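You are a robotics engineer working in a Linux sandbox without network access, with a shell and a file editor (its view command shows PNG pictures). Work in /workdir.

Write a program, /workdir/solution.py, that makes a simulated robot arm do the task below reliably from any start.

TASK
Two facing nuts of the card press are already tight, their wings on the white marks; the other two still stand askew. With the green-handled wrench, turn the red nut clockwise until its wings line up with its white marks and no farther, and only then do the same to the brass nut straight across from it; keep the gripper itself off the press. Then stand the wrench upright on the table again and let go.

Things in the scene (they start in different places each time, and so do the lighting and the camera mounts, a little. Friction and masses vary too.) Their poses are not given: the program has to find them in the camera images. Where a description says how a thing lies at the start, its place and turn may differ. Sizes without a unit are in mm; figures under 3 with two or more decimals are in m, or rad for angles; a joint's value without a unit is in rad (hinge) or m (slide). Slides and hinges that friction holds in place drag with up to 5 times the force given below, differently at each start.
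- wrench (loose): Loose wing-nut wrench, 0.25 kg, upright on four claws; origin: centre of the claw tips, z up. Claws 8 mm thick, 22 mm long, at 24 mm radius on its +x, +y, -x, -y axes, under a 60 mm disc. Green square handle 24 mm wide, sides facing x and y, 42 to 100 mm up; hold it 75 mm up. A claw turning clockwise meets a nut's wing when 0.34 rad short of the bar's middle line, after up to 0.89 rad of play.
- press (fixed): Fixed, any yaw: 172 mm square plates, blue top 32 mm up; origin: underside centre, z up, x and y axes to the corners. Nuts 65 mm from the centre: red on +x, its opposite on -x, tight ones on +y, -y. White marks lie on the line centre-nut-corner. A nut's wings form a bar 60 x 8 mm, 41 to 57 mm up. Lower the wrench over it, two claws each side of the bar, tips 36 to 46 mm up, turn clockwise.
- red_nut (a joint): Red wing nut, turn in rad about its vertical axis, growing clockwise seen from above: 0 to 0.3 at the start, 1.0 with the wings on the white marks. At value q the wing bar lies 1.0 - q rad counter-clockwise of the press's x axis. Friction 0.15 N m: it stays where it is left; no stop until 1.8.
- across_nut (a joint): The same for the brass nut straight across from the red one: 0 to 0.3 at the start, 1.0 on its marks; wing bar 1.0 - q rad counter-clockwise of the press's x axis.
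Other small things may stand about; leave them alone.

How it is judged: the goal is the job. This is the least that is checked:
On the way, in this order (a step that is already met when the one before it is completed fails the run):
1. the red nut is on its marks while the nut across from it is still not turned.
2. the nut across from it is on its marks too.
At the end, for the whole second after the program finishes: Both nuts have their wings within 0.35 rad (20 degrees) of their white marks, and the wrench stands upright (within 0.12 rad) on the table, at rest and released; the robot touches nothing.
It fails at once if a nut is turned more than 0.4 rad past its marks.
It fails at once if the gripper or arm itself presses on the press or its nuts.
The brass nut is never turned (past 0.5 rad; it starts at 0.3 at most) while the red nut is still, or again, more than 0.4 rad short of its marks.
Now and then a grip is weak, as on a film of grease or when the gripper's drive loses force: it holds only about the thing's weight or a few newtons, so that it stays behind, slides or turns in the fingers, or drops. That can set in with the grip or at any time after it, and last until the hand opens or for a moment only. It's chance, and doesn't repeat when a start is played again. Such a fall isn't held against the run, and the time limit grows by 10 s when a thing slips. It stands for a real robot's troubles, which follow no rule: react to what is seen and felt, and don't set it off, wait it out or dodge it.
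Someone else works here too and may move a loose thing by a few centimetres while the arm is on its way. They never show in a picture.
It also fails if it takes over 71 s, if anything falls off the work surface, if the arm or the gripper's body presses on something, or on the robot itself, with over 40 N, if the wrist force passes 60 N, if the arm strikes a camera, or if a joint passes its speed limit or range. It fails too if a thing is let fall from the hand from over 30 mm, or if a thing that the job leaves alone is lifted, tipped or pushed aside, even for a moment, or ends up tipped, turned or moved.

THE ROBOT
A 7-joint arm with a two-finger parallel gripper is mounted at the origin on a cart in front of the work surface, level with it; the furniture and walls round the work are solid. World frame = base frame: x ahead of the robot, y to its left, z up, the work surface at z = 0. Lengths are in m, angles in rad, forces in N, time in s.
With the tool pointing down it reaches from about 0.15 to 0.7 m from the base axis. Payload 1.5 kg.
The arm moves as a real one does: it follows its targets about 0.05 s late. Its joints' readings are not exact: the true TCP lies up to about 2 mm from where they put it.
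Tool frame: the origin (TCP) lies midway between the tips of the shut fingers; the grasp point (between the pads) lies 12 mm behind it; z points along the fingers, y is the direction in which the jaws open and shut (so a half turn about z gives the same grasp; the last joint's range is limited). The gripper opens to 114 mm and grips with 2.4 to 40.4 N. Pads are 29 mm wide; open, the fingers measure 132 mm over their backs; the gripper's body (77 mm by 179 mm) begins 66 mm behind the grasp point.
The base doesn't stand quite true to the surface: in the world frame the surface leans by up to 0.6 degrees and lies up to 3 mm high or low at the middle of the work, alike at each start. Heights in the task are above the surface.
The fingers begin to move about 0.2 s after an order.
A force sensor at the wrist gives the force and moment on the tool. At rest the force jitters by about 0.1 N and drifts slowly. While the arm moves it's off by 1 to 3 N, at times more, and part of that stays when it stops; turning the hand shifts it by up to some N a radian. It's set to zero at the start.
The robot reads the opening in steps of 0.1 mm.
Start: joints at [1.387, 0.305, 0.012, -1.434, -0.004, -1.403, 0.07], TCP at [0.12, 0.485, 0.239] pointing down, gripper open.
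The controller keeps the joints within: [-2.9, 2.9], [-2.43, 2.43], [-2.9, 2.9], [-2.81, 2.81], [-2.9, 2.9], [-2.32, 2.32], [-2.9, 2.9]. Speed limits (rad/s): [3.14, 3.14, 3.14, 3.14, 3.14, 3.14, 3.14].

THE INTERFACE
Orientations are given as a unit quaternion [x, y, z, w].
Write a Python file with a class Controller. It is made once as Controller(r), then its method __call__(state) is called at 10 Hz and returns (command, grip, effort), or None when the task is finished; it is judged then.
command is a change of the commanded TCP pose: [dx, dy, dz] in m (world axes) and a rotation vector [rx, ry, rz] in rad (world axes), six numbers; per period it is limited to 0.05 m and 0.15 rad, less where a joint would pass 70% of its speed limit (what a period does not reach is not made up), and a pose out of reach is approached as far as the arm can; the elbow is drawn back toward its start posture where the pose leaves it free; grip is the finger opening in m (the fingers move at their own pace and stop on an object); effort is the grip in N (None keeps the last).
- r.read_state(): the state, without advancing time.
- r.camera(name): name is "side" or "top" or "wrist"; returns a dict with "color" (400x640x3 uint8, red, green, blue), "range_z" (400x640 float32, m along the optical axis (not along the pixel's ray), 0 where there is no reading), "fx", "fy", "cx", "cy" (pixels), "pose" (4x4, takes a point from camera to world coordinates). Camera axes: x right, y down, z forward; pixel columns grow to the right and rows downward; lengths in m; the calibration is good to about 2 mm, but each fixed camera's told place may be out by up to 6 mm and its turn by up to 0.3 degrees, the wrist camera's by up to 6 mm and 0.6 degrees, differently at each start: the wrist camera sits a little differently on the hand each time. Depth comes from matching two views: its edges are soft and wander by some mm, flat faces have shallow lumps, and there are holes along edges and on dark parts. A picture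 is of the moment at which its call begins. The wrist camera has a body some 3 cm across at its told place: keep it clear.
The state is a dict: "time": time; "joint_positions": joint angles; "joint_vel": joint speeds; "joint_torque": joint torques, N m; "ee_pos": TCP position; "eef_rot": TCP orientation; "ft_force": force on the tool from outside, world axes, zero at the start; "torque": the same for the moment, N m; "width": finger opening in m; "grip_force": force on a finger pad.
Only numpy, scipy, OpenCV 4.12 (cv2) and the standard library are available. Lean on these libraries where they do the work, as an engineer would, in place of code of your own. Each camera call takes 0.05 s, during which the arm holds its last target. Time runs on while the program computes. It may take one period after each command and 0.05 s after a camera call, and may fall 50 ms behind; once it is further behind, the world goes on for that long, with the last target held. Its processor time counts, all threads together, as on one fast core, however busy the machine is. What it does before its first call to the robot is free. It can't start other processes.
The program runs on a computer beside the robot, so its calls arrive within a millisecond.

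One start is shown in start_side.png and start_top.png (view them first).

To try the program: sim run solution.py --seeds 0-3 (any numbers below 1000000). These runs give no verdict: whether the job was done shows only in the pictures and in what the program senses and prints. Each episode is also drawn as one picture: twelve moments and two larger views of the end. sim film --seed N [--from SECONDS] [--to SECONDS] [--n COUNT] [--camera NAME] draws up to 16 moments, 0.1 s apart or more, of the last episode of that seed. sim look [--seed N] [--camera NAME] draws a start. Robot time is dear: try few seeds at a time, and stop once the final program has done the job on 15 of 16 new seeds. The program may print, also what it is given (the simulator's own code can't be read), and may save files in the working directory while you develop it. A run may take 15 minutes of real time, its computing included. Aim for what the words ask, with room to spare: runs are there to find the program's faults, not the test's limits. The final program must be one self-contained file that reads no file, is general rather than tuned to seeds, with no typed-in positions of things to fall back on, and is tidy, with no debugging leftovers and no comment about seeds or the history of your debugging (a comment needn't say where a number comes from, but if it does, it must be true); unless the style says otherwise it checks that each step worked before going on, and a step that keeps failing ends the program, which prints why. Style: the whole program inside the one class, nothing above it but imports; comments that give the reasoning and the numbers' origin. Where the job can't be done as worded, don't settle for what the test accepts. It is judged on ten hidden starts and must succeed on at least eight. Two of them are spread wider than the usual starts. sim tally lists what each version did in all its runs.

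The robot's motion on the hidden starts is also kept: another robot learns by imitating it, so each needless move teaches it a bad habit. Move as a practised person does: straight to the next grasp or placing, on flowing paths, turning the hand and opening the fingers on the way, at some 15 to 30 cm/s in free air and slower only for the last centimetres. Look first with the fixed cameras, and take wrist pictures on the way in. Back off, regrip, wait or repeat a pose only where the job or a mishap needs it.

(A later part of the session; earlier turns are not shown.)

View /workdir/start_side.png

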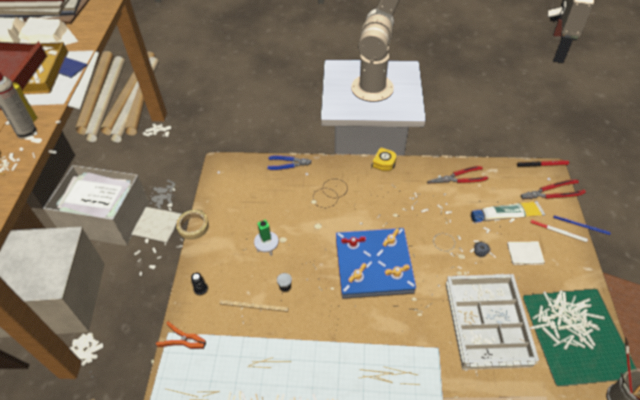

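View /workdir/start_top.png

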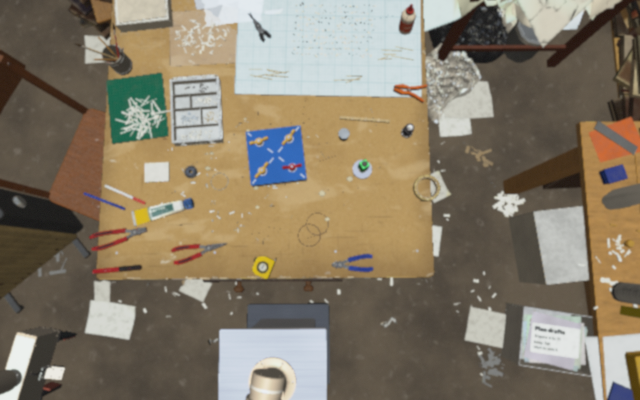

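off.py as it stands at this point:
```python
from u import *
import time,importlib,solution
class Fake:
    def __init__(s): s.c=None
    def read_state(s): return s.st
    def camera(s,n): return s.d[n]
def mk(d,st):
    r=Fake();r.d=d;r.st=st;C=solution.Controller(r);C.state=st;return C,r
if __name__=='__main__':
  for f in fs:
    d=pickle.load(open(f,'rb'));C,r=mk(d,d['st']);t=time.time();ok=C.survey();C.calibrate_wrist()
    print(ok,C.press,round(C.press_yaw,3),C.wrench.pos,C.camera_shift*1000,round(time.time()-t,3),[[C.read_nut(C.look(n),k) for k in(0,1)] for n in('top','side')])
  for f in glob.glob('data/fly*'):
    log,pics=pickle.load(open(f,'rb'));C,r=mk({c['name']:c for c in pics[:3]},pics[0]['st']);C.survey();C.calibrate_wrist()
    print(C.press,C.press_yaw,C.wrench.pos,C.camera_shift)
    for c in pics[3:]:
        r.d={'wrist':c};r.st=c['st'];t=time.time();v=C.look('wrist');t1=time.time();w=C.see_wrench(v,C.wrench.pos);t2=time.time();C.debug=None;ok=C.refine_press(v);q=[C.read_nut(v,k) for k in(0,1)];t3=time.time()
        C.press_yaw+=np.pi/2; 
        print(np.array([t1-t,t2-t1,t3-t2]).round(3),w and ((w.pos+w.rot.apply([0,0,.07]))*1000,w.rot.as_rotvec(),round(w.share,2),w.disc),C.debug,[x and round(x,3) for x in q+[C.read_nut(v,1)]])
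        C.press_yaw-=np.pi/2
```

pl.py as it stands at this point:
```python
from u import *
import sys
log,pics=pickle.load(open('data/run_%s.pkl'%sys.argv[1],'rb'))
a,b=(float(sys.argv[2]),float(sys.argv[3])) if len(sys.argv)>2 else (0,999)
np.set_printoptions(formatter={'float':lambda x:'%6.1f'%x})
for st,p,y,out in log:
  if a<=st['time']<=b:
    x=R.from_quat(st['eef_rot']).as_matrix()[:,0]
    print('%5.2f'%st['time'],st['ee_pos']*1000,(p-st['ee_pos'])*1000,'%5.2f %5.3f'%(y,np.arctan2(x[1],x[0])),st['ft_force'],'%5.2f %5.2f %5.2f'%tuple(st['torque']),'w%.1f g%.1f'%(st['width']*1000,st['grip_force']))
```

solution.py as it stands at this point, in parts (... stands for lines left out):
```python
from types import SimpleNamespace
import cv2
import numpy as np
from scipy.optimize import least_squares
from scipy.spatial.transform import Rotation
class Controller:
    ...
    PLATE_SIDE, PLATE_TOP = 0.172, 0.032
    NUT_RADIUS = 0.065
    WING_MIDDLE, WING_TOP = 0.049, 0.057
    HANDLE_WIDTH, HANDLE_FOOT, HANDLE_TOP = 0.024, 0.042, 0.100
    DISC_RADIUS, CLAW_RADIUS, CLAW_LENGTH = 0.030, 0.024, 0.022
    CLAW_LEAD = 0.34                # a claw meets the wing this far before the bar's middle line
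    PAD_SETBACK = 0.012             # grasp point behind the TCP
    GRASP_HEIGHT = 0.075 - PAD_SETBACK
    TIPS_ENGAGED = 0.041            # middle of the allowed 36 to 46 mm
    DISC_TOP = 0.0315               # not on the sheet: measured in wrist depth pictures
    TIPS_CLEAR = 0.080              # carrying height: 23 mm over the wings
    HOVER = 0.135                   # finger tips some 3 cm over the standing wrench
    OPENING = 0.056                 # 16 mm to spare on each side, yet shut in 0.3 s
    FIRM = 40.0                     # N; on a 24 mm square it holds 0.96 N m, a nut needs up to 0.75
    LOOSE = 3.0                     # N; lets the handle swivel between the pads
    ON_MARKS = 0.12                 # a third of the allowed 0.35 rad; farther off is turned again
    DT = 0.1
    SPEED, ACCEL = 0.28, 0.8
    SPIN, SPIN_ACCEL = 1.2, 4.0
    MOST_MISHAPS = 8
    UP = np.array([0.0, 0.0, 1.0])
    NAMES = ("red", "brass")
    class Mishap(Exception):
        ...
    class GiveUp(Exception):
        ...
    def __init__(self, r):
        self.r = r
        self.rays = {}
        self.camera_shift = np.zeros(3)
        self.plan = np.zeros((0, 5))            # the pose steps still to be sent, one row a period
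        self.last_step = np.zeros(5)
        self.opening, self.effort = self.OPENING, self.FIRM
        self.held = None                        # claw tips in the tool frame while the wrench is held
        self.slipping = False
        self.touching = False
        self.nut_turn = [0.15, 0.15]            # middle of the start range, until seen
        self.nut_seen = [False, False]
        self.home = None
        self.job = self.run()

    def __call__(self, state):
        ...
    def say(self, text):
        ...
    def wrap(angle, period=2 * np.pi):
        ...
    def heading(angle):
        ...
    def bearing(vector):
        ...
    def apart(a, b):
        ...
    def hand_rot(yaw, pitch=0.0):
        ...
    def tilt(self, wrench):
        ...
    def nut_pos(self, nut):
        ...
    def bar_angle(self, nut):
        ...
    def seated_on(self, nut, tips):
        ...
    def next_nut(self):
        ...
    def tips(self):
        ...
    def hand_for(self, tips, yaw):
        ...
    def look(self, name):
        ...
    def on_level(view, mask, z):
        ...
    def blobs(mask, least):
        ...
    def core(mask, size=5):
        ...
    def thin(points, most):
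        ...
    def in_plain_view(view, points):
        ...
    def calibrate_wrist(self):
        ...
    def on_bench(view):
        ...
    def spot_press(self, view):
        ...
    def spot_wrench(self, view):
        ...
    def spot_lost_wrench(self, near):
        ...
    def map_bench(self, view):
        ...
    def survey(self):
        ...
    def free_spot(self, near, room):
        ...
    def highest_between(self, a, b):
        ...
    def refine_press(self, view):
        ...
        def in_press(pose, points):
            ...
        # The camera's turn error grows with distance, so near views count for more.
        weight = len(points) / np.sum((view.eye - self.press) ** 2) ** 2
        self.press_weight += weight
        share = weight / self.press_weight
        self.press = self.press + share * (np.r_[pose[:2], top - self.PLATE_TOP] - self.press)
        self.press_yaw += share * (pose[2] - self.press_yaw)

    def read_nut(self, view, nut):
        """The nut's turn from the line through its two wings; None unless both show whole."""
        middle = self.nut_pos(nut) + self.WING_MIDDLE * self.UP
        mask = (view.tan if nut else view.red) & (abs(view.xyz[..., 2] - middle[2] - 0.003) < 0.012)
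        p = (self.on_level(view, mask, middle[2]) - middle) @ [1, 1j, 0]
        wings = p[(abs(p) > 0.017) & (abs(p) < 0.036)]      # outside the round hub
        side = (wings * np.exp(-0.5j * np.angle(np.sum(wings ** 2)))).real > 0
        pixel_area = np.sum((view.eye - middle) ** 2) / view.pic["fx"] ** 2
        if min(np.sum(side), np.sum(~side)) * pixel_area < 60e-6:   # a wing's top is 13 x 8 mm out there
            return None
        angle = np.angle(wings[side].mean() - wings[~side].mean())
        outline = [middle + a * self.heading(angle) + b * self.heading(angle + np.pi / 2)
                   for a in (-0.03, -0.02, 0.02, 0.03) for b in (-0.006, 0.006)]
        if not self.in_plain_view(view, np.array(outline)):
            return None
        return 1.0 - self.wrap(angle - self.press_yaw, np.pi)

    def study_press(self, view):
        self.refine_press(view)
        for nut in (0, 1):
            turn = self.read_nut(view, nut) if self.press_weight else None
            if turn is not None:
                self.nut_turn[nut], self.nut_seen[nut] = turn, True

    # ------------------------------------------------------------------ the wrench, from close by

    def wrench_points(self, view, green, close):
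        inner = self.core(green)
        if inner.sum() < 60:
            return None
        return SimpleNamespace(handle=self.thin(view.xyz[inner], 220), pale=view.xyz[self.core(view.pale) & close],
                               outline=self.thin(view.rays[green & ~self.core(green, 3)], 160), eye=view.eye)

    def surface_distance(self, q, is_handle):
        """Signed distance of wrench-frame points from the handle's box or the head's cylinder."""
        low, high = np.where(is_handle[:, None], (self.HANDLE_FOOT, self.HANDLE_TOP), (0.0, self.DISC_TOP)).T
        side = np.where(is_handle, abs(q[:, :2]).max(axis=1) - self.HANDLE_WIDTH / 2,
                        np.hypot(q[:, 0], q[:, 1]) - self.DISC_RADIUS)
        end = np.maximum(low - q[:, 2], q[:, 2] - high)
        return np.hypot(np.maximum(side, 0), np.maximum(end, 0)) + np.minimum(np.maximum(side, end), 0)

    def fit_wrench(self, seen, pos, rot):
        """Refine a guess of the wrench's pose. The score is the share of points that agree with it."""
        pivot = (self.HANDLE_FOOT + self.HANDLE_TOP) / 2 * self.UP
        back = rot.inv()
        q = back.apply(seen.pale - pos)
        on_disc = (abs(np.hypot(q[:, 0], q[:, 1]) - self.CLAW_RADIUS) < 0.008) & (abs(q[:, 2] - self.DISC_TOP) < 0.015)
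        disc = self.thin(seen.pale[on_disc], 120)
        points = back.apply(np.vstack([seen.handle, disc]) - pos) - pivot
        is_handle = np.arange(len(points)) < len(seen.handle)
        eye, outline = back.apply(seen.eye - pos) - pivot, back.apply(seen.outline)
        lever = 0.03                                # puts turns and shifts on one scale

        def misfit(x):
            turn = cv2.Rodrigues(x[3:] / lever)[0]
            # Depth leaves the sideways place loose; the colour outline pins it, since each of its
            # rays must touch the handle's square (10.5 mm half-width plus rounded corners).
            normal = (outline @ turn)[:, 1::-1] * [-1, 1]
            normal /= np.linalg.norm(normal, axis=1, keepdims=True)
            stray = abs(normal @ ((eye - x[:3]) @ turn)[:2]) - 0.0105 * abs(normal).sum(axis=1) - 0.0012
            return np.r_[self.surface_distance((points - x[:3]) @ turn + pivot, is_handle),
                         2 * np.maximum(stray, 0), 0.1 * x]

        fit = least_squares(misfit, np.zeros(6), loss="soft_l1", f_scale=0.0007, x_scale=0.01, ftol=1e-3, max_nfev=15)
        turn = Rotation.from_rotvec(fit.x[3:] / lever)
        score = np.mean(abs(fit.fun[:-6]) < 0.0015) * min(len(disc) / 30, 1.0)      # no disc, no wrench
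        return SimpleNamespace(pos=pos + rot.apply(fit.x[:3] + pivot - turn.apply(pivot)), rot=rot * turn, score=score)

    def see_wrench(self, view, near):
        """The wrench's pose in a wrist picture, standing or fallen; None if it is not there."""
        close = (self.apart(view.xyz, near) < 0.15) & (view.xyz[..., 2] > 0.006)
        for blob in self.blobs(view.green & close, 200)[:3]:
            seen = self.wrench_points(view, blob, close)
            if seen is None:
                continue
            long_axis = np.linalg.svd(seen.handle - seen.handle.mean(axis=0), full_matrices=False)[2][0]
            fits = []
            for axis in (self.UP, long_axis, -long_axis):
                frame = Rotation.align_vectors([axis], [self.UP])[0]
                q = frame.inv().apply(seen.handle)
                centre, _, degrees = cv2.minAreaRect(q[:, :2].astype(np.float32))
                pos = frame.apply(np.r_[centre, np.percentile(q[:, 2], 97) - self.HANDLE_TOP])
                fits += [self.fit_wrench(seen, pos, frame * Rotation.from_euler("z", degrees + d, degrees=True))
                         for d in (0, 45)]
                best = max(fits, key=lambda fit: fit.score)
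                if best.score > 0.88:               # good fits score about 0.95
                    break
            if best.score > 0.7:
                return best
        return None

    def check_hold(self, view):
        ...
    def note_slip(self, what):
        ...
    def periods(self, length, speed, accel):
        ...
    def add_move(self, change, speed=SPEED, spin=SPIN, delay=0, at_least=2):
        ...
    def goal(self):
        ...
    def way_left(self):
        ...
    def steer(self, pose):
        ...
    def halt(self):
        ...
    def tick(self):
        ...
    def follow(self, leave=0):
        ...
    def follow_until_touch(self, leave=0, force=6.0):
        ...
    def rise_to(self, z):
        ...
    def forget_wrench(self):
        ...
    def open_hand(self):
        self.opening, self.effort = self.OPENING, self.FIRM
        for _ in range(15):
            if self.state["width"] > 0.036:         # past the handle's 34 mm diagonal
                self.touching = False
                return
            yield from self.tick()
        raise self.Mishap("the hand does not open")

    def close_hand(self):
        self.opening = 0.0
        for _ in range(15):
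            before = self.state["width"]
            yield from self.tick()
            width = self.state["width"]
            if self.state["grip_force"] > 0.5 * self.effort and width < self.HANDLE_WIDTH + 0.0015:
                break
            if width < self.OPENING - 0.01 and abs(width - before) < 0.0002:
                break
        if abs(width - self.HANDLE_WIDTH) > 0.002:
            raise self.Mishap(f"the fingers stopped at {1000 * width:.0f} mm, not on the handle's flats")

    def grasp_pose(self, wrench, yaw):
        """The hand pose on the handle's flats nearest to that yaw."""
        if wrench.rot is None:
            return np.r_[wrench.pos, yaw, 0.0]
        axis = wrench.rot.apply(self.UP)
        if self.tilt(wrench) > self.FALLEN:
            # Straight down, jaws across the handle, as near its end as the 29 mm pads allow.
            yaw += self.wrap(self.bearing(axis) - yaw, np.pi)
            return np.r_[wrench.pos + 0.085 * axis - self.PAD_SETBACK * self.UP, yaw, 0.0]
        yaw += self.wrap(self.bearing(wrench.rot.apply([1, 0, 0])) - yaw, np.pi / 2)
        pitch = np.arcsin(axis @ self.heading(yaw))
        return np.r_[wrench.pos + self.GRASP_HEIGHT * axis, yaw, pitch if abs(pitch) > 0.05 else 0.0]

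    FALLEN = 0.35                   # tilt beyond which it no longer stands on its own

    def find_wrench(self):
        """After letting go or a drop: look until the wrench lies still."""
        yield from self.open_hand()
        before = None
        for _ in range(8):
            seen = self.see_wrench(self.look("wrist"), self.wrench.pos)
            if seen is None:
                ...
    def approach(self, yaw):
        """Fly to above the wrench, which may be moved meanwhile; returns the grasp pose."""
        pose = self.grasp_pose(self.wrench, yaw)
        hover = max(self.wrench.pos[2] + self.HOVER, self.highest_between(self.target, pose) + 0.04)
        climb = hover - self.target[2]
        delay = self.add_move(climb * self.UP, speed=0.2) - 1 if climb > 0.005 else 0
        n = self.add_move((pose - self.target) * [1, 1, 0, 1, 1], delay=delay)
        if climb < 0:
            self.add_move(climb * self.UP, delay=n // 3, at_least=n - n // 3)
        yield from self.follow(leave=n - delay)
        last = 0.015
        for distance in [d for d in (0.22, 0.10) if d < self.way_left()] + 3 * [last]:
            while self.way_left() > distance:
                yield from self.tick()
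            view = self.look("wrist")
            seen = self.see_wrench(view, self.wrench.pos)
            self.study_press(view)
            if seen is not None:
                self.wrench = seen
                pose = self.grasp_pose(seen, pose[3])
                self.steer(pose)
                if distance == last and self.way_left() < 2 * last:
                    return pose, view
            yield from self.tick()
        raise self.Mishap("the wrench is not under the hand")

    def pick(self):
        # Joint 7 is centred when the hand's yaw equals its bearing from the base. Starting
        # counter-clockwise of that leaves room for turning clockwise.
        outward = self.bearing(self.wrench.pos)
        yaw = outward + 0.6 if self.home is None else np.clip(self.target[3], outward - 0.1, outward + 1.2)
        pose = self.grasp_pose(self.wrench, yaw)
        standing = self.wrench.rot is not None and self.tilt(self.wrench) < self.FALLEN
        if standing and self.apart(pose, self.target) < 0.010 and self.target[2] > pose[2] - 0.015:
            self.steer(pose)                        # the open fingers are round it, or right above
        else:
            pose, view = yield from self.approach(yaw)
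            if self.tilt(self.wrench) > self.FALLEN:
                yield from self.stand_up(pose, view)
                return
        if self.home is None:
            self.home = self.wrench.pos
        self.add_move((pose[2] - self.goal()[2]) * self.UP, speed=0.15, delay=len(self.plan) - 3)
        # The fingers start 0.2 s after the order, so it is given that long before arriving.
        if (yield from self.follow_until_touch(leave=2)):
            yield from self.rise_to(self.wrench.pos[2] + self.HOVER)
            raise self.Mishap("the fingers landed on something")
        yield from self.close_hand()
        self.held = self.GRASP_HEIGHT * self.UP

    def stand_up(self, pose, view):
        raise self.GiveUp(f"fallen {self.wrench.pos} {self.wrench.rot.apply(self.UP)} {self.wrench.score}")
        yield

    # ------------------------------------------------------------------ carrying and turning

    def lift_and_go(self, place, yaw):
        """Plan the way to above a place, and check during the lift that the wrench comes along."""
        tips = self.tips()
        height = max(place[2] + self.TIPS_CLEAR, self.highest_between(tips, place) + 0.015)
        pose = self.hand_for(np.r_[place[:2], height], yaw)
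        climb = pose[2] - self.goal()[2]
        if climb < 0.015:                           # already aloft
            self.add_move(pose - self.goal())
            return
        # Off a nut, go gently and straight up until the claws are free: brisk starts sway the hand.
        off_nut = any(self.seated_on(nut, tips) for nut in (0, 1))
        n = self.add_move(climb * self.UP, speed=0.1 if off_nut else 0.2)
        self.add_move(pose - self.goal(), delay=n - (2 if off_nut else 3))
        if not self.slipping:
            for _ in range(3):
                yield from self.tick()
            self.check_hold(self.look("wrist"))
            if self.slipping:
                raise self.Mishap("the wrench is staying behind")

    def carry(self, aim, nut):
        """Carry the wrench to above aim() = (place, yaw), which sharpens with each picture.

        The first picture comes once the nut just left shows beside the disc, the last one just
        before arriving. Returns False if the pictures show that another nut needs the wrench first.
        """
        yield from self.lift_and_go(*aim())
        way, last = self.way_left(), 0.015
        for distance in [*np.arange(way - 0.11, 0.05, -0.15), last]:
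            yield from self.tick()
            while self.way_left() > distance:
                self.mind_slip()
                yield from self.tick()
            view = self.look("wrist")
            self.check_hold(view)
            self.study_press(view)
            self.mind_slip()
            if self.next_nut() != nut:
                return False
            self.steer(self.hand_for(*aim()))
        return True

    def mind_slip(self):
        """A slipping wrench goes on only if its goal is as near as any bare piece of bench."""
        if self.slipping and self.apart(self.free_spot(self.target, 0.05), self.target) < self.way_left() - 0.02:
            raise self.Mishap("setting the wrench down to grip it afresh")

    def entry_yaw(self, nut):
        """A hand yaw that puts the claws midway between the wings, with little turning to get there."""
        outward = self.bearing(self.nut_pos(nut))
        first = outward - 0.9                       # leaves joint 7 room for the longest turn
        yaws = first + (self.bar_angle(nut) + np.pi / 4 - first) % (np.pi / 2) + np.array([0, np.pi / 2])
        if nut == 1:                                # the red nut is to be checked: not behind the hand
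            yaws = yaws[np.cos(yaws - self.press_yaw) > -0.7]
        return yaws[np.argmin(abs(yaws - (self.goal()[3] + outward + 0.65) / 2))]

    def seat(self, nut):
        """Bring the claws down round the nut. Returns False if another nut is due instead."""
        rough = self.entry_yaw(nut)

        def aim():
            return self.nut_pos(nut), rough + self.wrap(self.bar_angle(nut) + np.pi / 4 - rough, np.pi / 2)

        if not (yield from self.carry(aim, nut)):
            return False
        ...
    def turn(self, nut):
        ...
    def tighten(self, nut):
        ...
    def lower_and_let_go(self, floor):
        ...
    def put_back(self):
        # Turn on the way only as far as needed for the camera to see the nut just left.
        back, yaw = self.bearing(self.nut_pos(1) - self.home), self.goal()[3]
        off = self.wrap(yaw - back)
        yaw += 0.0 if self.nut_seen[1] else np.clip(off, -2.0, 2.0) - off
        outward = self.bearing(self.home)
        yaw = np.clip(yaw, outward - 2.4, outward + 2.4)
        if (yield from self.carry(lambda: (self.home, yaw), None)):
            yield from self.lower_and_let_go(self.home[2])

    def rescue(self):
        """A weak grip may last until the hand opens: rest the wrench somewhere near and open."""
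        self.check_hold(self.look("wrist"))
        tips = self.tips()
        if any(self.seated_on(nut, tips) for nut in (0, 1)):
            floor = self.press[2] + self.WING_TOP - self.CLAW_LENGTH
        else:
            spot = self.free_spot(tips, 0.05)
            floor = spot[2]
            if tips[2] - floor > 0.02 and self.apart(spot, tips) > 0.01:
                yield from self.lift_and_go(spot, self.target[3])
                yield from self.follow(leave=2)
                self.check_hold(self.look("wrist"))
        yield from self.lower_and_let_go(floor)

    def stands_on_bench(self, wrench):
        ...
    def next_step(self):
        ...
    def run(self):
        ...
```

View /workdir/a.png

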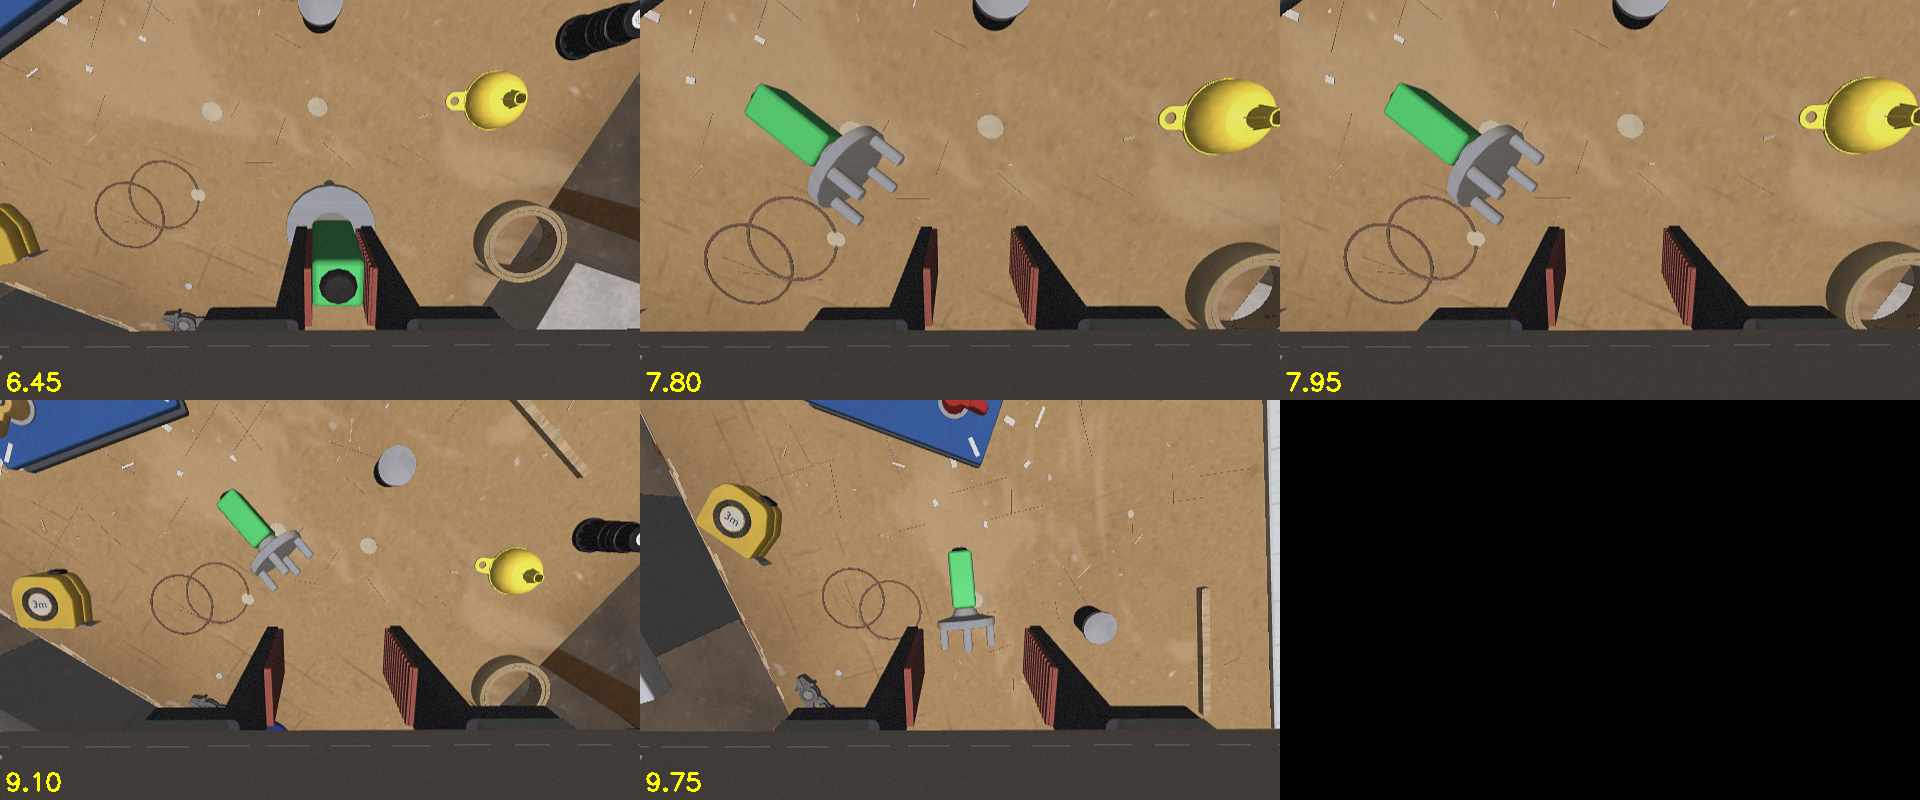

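```bash
cd /workdir; python - <<'E'
s=open('solution.py').read()
def rep(a,b):
    global s
    assert s.count(a)==1,(s.count(a),a)
    s=s.replace(a,b)
def between(a,b,new):
    global s
    i=s.index(a);j=s.index(b,i);s=s[:i]+new+s[j:]
rep('''
    FALLEN = 0.35                   # tilt beyond which it no longer stands on its own
''','')
rep('''    DT = 0.1
''','''    FALLEN = 0.35                   # tilt from which the wrench counts as fallen over
    DT = 0.1
''')
between("    def surface_distance","    def fit_wrench",'''    def surface_distance(self, q, is_handle, eye):
        """Distance of wrench-frame points from the handle's box or from the cylinder round disc and claws.

        A point inside the box is measured to the faces that the eye can see, or the box could
        as well settle in front of the points as behind them.
        """
        half = np.array([self.HANDLE_WIDTH, self.HANDLE_WIDTH, self.HANDLE_TOP - self.HANDLE_FOOT]) / 2
        middle = (self.HANDLE_TOP - half[2]) * self.UP
        outside = np.linalg.norm(np.maximum(abs(q - middle) - half, 0), axis=1)
        inside = ((q - middle) * np.sign(eye - middle) - half)[:, abs(eye - middle) > half].max(axis=1)
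        side, end = np.hypot(q[:, 0], q[:, 1]) - self.DISC_RADIUS, np.maximum(-q[:, 2], q[:, 2] - self.DISC_TOP)
        head = np.hypot(np.maximum(side, 0), np.maximum(end, 0)) - np.minimum(np.maximum(side, end), 0)
        return np.where(is_handle, outside - np.minimum(inside, 0), head)

''')
rep('''            stray = abs(normal @ ((eye - x[:3]) @ turn)[:2]) - 0.0105 * abs(normal).sum(axis=1) - 0.0012
            return np.r_[self.surface_distance((points - x[:3]) @ turn + pivot, is_handle),''','''            viewpoint = (eye - x[:3]) @ turn + pivot
            stray = abs(normal @ viewpoint[:2]) - 0.0105 * abs(normal).sum(axis=1) - 0.0012
            return np.r_[self.surface_distance((points - x[:3]) @ turn + pivot, is_handle, viewpoint),''')
rep("outside - np.minimum(inside, 0), head)","np.where(inside < -outside, inside, outside), head)")
rep("np.maximum(end, 0)) - np.minimum(np.maximum(side, end), 0)","np.maximum(end, 0)) + np.minimum(np.maximum(side, end), 0)")
between("                q = frame.inv().apply(seen.handle)","                best = max(",'''                degrees = cv2.minAreaRect(frame.inv().apply(seen.handle)[:, :2].astype(np.float32))[2]
                for roll in (degrees, degrees + 45):
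                    # First guess: the box lies just behind the points, its top at their end.
                    rot = frame * Rotation.from_euler("z", roll, degrees=True)
                    q = rot.inv().apply(seen.handle)
                    facing = np.r_[np.sign(rot.inv().apply(seen.eye) - q.mean(axis=0))[:2], 1]
                    corner = np.percentile(q * facing, 97, axis=0)
                    origin = facing * (corner - [self.HANDLE_WIDTH / 2, self.HANDLE_WIDTH / 2, self.HANDLE_TOP])
                    fits.append(self.fit_wrench(seen, rot.apply(origin), rot))
''')
rep("        score = np.mean(abs(fit.fun[:-6]) < 0.0015) * min(len(disc) / 30, 1.0)      # no disc, no wrench\n",
'''        agree = abs(fit.fun[:-6]) < 0.0015
        on_head = np.sum(fit.fun[:len(points)][~is_handle] < 0.003)
        score = np.mean(np.delete(agree, np.flatnonzero(~is_handle))) * min(on_head / 30, 1.0)    # no disc, no wrench
''')
# nut reading from any camera
between("    def read_nut","    def study_press",'''    def read_nut(self, view, nut, press):
        """The nut's turn from the line through its two wings; None unless both show whole."""
        middle = press + self.nut_pos(nut) - self.press + self.WING_MIDDLE * self.UP
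        height = view.xyz[..., 2] - press[2]
        mask = (view.tan if nut else view.red) & (height > self.PLATE_TOP + 0.006) & (height < self.WING_TOP + 0.007)
        p = (self.on_level(view, mask, middle[2]) - middle) @ [1, 1j, 0]
        wings = p[(abs(p) > 0.017) & (abs(p) < 0.036)]      # outside the round hub
        side = (wings * np.exp(-0.5j * np.angle(np.sum(wings ** 2)))).real > 0
        pixel_area = np.sum((view.eye - middle) ** 2) / view.pic["fx"] ** 2
        if min(np.sum(side), np.sum(~side)) * pixel_area < 50e-6:   # half of a wing's 13 x 8 mm out there
            return None
        angle = np.angle(wings[side].mean() - wings[~side].mean())
        outline = [middle + a * self.heading(angle) + b * self.heading(angle + np.pi / 2)
                   for a in (-0.03, -0.02, 0.02, 0.03) for b in (-0.006, 0.006)]
        if not self.in_plain_view(view, np.array(outline)):
            return None
        return 1.0 - self.wrap(angle - self.press_yaw, np.pi)

''')
rep("self.read_nut(view, nut) if","self.read_nut(view, nut, self.press) if")
rep('''    # ------------------------------------------------------------------ the wrench, from close by
''','''    def check_from_afar(self, nut):
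        """Read a nut that stayed hidden behind the hand; each fixed camera goes by its own sight of the press."""
        for name in ("top", "side"):
            view = self.look(name)
            press = self.spot_press(view)
            turn = None if press is None else self.read_nut(view, nut, press[0])
            if turn is not None:
                self.nut_turn[nut], self.nut_seen[nut] = turn, True
                return

    # ------------------------------------------------------------------ the wrench, from close by
''')
between("    def entry_yaw","    def seat(",'''    def entry_yaw(self, nut):
        """A hand yaw that puts the claws midway between the wings.

        Joint 7 reads the hand's bearing from the base less its yaw. Of the four yaws that fit, this
        one ends the turn with the joint between -0.6 and 1.0 rad. On the brass nut it goes a quarter
        turn on if the red nut, which is to be checked, would otherwise be hidden behind the hand.
        """
        least = self.bearing(self.press) - 1.0
        finish = least + (self.press_yaw + self.CLAW_LEAD - least) % (np.pi / 2)
        yaw = finish + 1.0 - self.nut_turn[nut] + np.pi / 4 - self.CLAW_LEAD
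        return yaw - np.pi / 2 if nut == 1 and np.cos(yaw - self.press_yaw) < -0.7 else yaw

''')
between("        # Joint 7 is centred when","        pose = self.grasp_pose(self.wrench, yaw)\n        standing",'''        # Grip turned the way the nut will need it, as far as that keeps the wrench in view on the
        # way in and leaves joint 7 room to finish a turn already begun.
        outward = self.bearing(self.wrench.pos)
        yaw = np.clip(self.entry_yaw(0) if self.home is None else self.target[3], outward, outward + 1.1)
''')
between("        # Turn on the way only as far","    def rescue",'''        outward = self.bearing(self.home)
        yaw = np.clip(self.goal()[3], outward - 2.4, outward + 2.4)     # within joint 7's range
        if (yield from self.carry(lambda: (self.home, yaw), None)):
            if not self.nut_seen[1]:
                self.check_from_afar(1)
            if self.next_nut() is None:
                yield from self.lower_and_let_go(self.home[2])

''')
rep("        self.opening, self.effort = self.OPENING, self.FIRM\n        for _","        self.opening = self.OPENING\n        for _")
rep("        self.opening = 0.0\n","        self.opening, self.effort = 0.0, self.FIRM\n")
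between("        if self.tilt(wrench) > self.FALLEN:\n            # Straight","        yaw += self.wrap(self.bearing(wrench.rot.apply([1",'''        if self.tilt(wrench) > self.FALLEN:         # straight down, jaws across the handle
            yaw += self.wrap(self.bearing(axis) - yaw, np.pi)
            return np.r_[wrench.pos + self.GRASP_HEIGHT * axis, yaw, 0.0]
''')
between("        if self.home is None:\n            self.home = self.wrench.pos","    # ------------------------------------------------------------------ carrying",'''        if self.home is None:
            self.home = self.wrench.pos
        yield from self.descend_and_close(pose[2], speed=0.15)
        self.held = self.GRASP_HEIGHT * self.UP

    def descend_and_close(self, z, speed):
        self.add_move((z - self.goal()[2]) * self.UP, speed=speed, delay=len(self.plan) - 3)
        # The fingers start 0.2 s after the order, so it is given that long before arriving.
        if (yield from self.follow_until_touch(leave=2)):
            yield from self.rise_to(self.wrench.pos[2] + self.HOVER)
            raise self.Mishap("the fingers landed on something")
        yield from self.close_hand()

    def fallen_grasp(self, view, yaw):
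        """A pose on the fallen handle where fingers and body clear all else, and its place along the wrench."""
        axis = self.wrench.rot.apply(self.UP)
        others = view.xyz[self.core(view.valid & ~view.green) & (view.xyz[..., 2] < view.hand_pos[2] - 0.01)]
        for along in (0.085, 0.067):                # near its end, which gives the most leverage
            point = self.wrench.pos + along * axis
            x, y, _ = abs(self.hand_rot(yaw).inv().apply(others - point)).T
            under_fingers = others[(x < 0.018) & (y > 0.017) & (y < self.OPENING / 2 + 0.013), 2]
            under_body = others[(x < 0.042) & (y < 0.093), 2] - 0.068
            heights = np.sort(np.r_[under_fingers, under_body, np.full(10, self.home[2])])
            z = max(point[2] - self.PAD_SETBACK, heights[-10] + 0.005)
            if z < point[2] + 0.003:                # the pads still cover a third of the handle's side
                return np.r_[point[:2], z, yaw, 0.0], along
        raise self.GiveUp("the fallen wrench cannot be gripped without touching something else")

    def stand_up(self, yaw, view):
        """Raise a fallen wrench by its handle's end, which swivels between loosened pads while the
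        claws stay on the bench."""
        self.say("standing the fallen wrench up")
        axis, tilt = self.wrench.rot.apply(self.UP), self.tilt(self.wrench)
        forward = self.heading(self.bearing(axis))
        pose, along = self.fallen_grasp(view, yaw)
        self.steer(pose)
        yield from self.follow(leave=1)
        yield from self.descend_and_close(pose[2], speed=0.1)

        # The gripped point's path, as the wrench rolls over its disc's rim and then a claw's edge.
        tilts = tilt * (1 + np.cos(np.linspace(0, np.pi, 25))) / 2
        edge = self.CLAW_RADIUS + 0.004
        supports = [(edge, 0.0), (self.DISC_RADIUS, self.CLAW_LENGTH), (self.DISC_RADIUS, self.DISC_TOP)]
        heights = np.max([(along - s) * np.cos(tilts) + radius * np.sin(tilts) for radius, s in supports], axis=0)
        path = np.outer(along * np.sin(tilts) - edge * np.cos(tilts), forward) + np.outer(heights, self.UP)

        middle = self.wrench.pos + self.HANDLE_FOOT * axis
        aloft = self.wrench.pos[2] + along * axis[2] - heights[0] - self.home[2]
        if aloft > 0.008 or self.apart(self.free_spot(self.wrench.pos, 0.035), self.wrench.pos) > 0.01:
            # It lies on or against something: take it to bare bench first, just as it is.
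            spot = self.free_spot(middle, 0.075)
            lift = max(self.highest_between(middle, spot) + 0.02 - aloft, 0.02)
            self.add_move((spot - middle) * [1, 1, 0], speed=0.2, delay=self.add_move(lift * self.UP, speed=0.15) - 1)
            self.add_move(-(lift + aloft) * self.UP, speed=0.08, delay=len(self.plan) - 1)
            self.wrench = SimpleNamespace(pos=spot, rot=None)
            yield from self.follow(leave=8)
            yield from self.follow_until_touch(force=4.0)

        # Sinking a few mm and going a little past the arc keeps the claws pressed on the bench.
        self.touching, self.effort = True, self.LOOSE
        self.plan = np.c_[np.diff(path, axis=0), np.zeros((len(path) - 1, 2))]
        self.add_move(-0.004 * self.UP - 0.004 * forward, at_least=len(self.plan))
        yield from self.follow()
        yield from self.open_hand()

''')
rep("self.stand_up(pose, view)","self.stand_up(pose[3], view)")
rep("            if self.tilt(self.wrench) > self.FALLEN:\n                yield from self.stand_up","            if self.tilt(self.wrench) > self.FALLEN:\n                if self.home is None:\n                    raise self.GiveUp(\"the wrench is not standing at the start\")\n                yield from self.stand_up")
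open('solution.py','w').write(s)
E
cat > off3.py <<'E'
from off import *
import sys
for f in fs:
    d=pickle.load(open(f,'rb'));C,r=mk(d,d['st']);C.survey()
    o=[]
    for n in('top','side'):
        v=C.look(n);p=C.spot_press(v)[0];o.append([(x:=C.read_nut(v,k,p)) and round(float(x),2) for k in(0,1)])
    print(o)
for key in sys.argv[1:]:
    log,pics=pickle.load(open('data/run_%s.pkl'%key,'rb'));C,r=mk({c['name']:c for c in pics[:3]},pics[0]['st']);C.survey();C.calibrate_wrist()
    print('jv',max((abs(l[0]['joint_vel']).max().round(2),l[0]['time']) for l in log),'q7',max(abs(l[0]['joint_positions'][6]) for l in log))
    for c in pics[3:]:
        if c['name']!='wrist':continue
        r.d={'wrist':c};r.st=c['st'];v=C.look('wrist');t=time.time();w=C.see_wrench(v,c['st']['ee_pos'] if c['st']['time']>4 else C.wrench.pos);t=time.time()-t
        print('%.2f %.3f'%(c['st']['time'],t),w and ((w.pos*1000).round(1),w.rot.apply([0,0,1]).round(2),round(float(C.wrap(C.bearing(w.rot.apply([1,0,0])),np.pi/2)),2),round(float(w.score),2)))
E
OMP_NUM_THREADS=1 python off3.py 35875_1560 35991_1536 | sed 's/array//g'
```

```text
[[None, None], [0.27, 0.14]]
[[None, None], [0.05, 0.13]]
[[None, 0.19], [0.3, 0.2]]
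[[None, 0.21], [0.09, 0.21]]
[[0.3, None], [0.32, 0.28]]
[[None, None], [None, 0.17]]
[[None, 0.22], [0.32, 0.26]]
[[0.02, 0.07], [None, 0.11]]
jv (np.float64(0.87), 9.25) q7 1.3955251789755805
2.95 0.020 (([ 519.1, -348.5,   -1.5]), ([-0.  , -0.01,  1.  ]), 0.59, 0.99)
3.40 0.017 (([ 518.4, -348.6,   -0.8]), ([ 0.  , -0.01,  1.  ]), 0.58, 0.99)
3.85 0.016 (([ 520.2, -349.7,   -0.7]), ([-0.01, -0.  ,  1.  ]), 0.5, 0.99)
5.80 0.023 (([ 514.4, -345.6,   18.5]), ([ 0.02, -0.02,  1.  ]), 0.58, 1.0)
6.45 0.015 (([ 533.7, -276.1,   77. ]), ([-0.01, -0.01,  1.  ]), 0.46, 0.99)
7.80 0.062 (([ 537. , -194.5,   37.5]), ([ 0.18,  0.95, -0.24]), -0.28, 0.98)
7.95 0.059 (([ 535.7, -194.3,   36.9]), ([ 0.19,  0.95, -0.23]), -0.21, 0.99)
9.10 0.056 (([ 537.2, -193. ,   36.3]), ([ 0.16,  0.96, -0.24]), -0.16, 0.96)
9.75 0.064 (([ 537.7, -190.4,   35.6]), ([ 0.18,  0.96, -0.23]), -0.22, 0.95)
jv (np.float64(1.22), 3.25) q7 1.9168179355745323
2.65 0.019 (([ 438. , -284.3,   -2.1]), ([ 0., -0.,  1.]), -0.63, 0.98)
3.10 0.019 (([ 438.3, -285.6,   -1.4]), ([ 0.01, -0.01,  1.  ]), -0.63, 1.0)
3.55 0.020 (([ 436.1, -284.7,   -0.6]), ([-0., -0.,  1.]), -0.67, 0.99)
5.00 0.019 (([ 432.9, -282.2,   22.1]), ([ 0.01, -0.02,  1.  ]), -0.69, 1.0)
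5.75 0.018 (([ 452.5, -178.5,   83.4]), ([ 0.  , -0.01,  1.  ]), -0.28, 0.99)
6.40 0.024 (([472.8, -19.1,  83.4]), ([-0.  , -0.01,  1.  ]), 0.4, 0.99)
6.55 0.025 (([472.9,   2.7,  83.3]), ([-0., -0.,  1.]), 0.53, 1.0)
8.50 0.029 (([477.7,  28.8,  39.7]), ([-0.02,  0.01,  1.  ]), -0.05, 1.0)
9.65 0.023 (([477.2,  29.5,  34.7]), ([ 0.01, -0.  ,  1.  ]), -0.05, 1.0)
9.80 0.025 (([477. ,  28.4,  34.6]), ([0.01, 0.  , 1.  ]), -0.05, 1.0)
12.35 0.024 (([468.9,  30. ,  53.1]), ([0.02, 0.  , 1.  ]), -0.27, 0.99)
14.60 0.019 (([569. ,  98. ,  82.8]), ([-0.,  0.,  1.]), 0.48, 0.99)
17.75 0.022 (([571.3, 109.1,  50.8]), ([ 0.03, -0.01,  1.  ]), -0.25, 0.99)
18.50 0.023 (([546.7,  10.5,  81.9]), ([-0.01,  0.  ,  1.  ]), -0.27, 1.0)
19.15 0.022 (([ 491.3, -137.1,   81.7]), ([-0.  , -0.01,  1.  ]), -0.18, 1.0)
19.80 0.017 (([ 439.6, -277.1,   83. ]), ([-0., -0.,  1.]), -0.24, 0.99)
22.35 0.033 (([ 435.7, -285.7,   -0.8]), ([ 0.01, -0.  ,  1.  ]), -0.14, 1.0)
```

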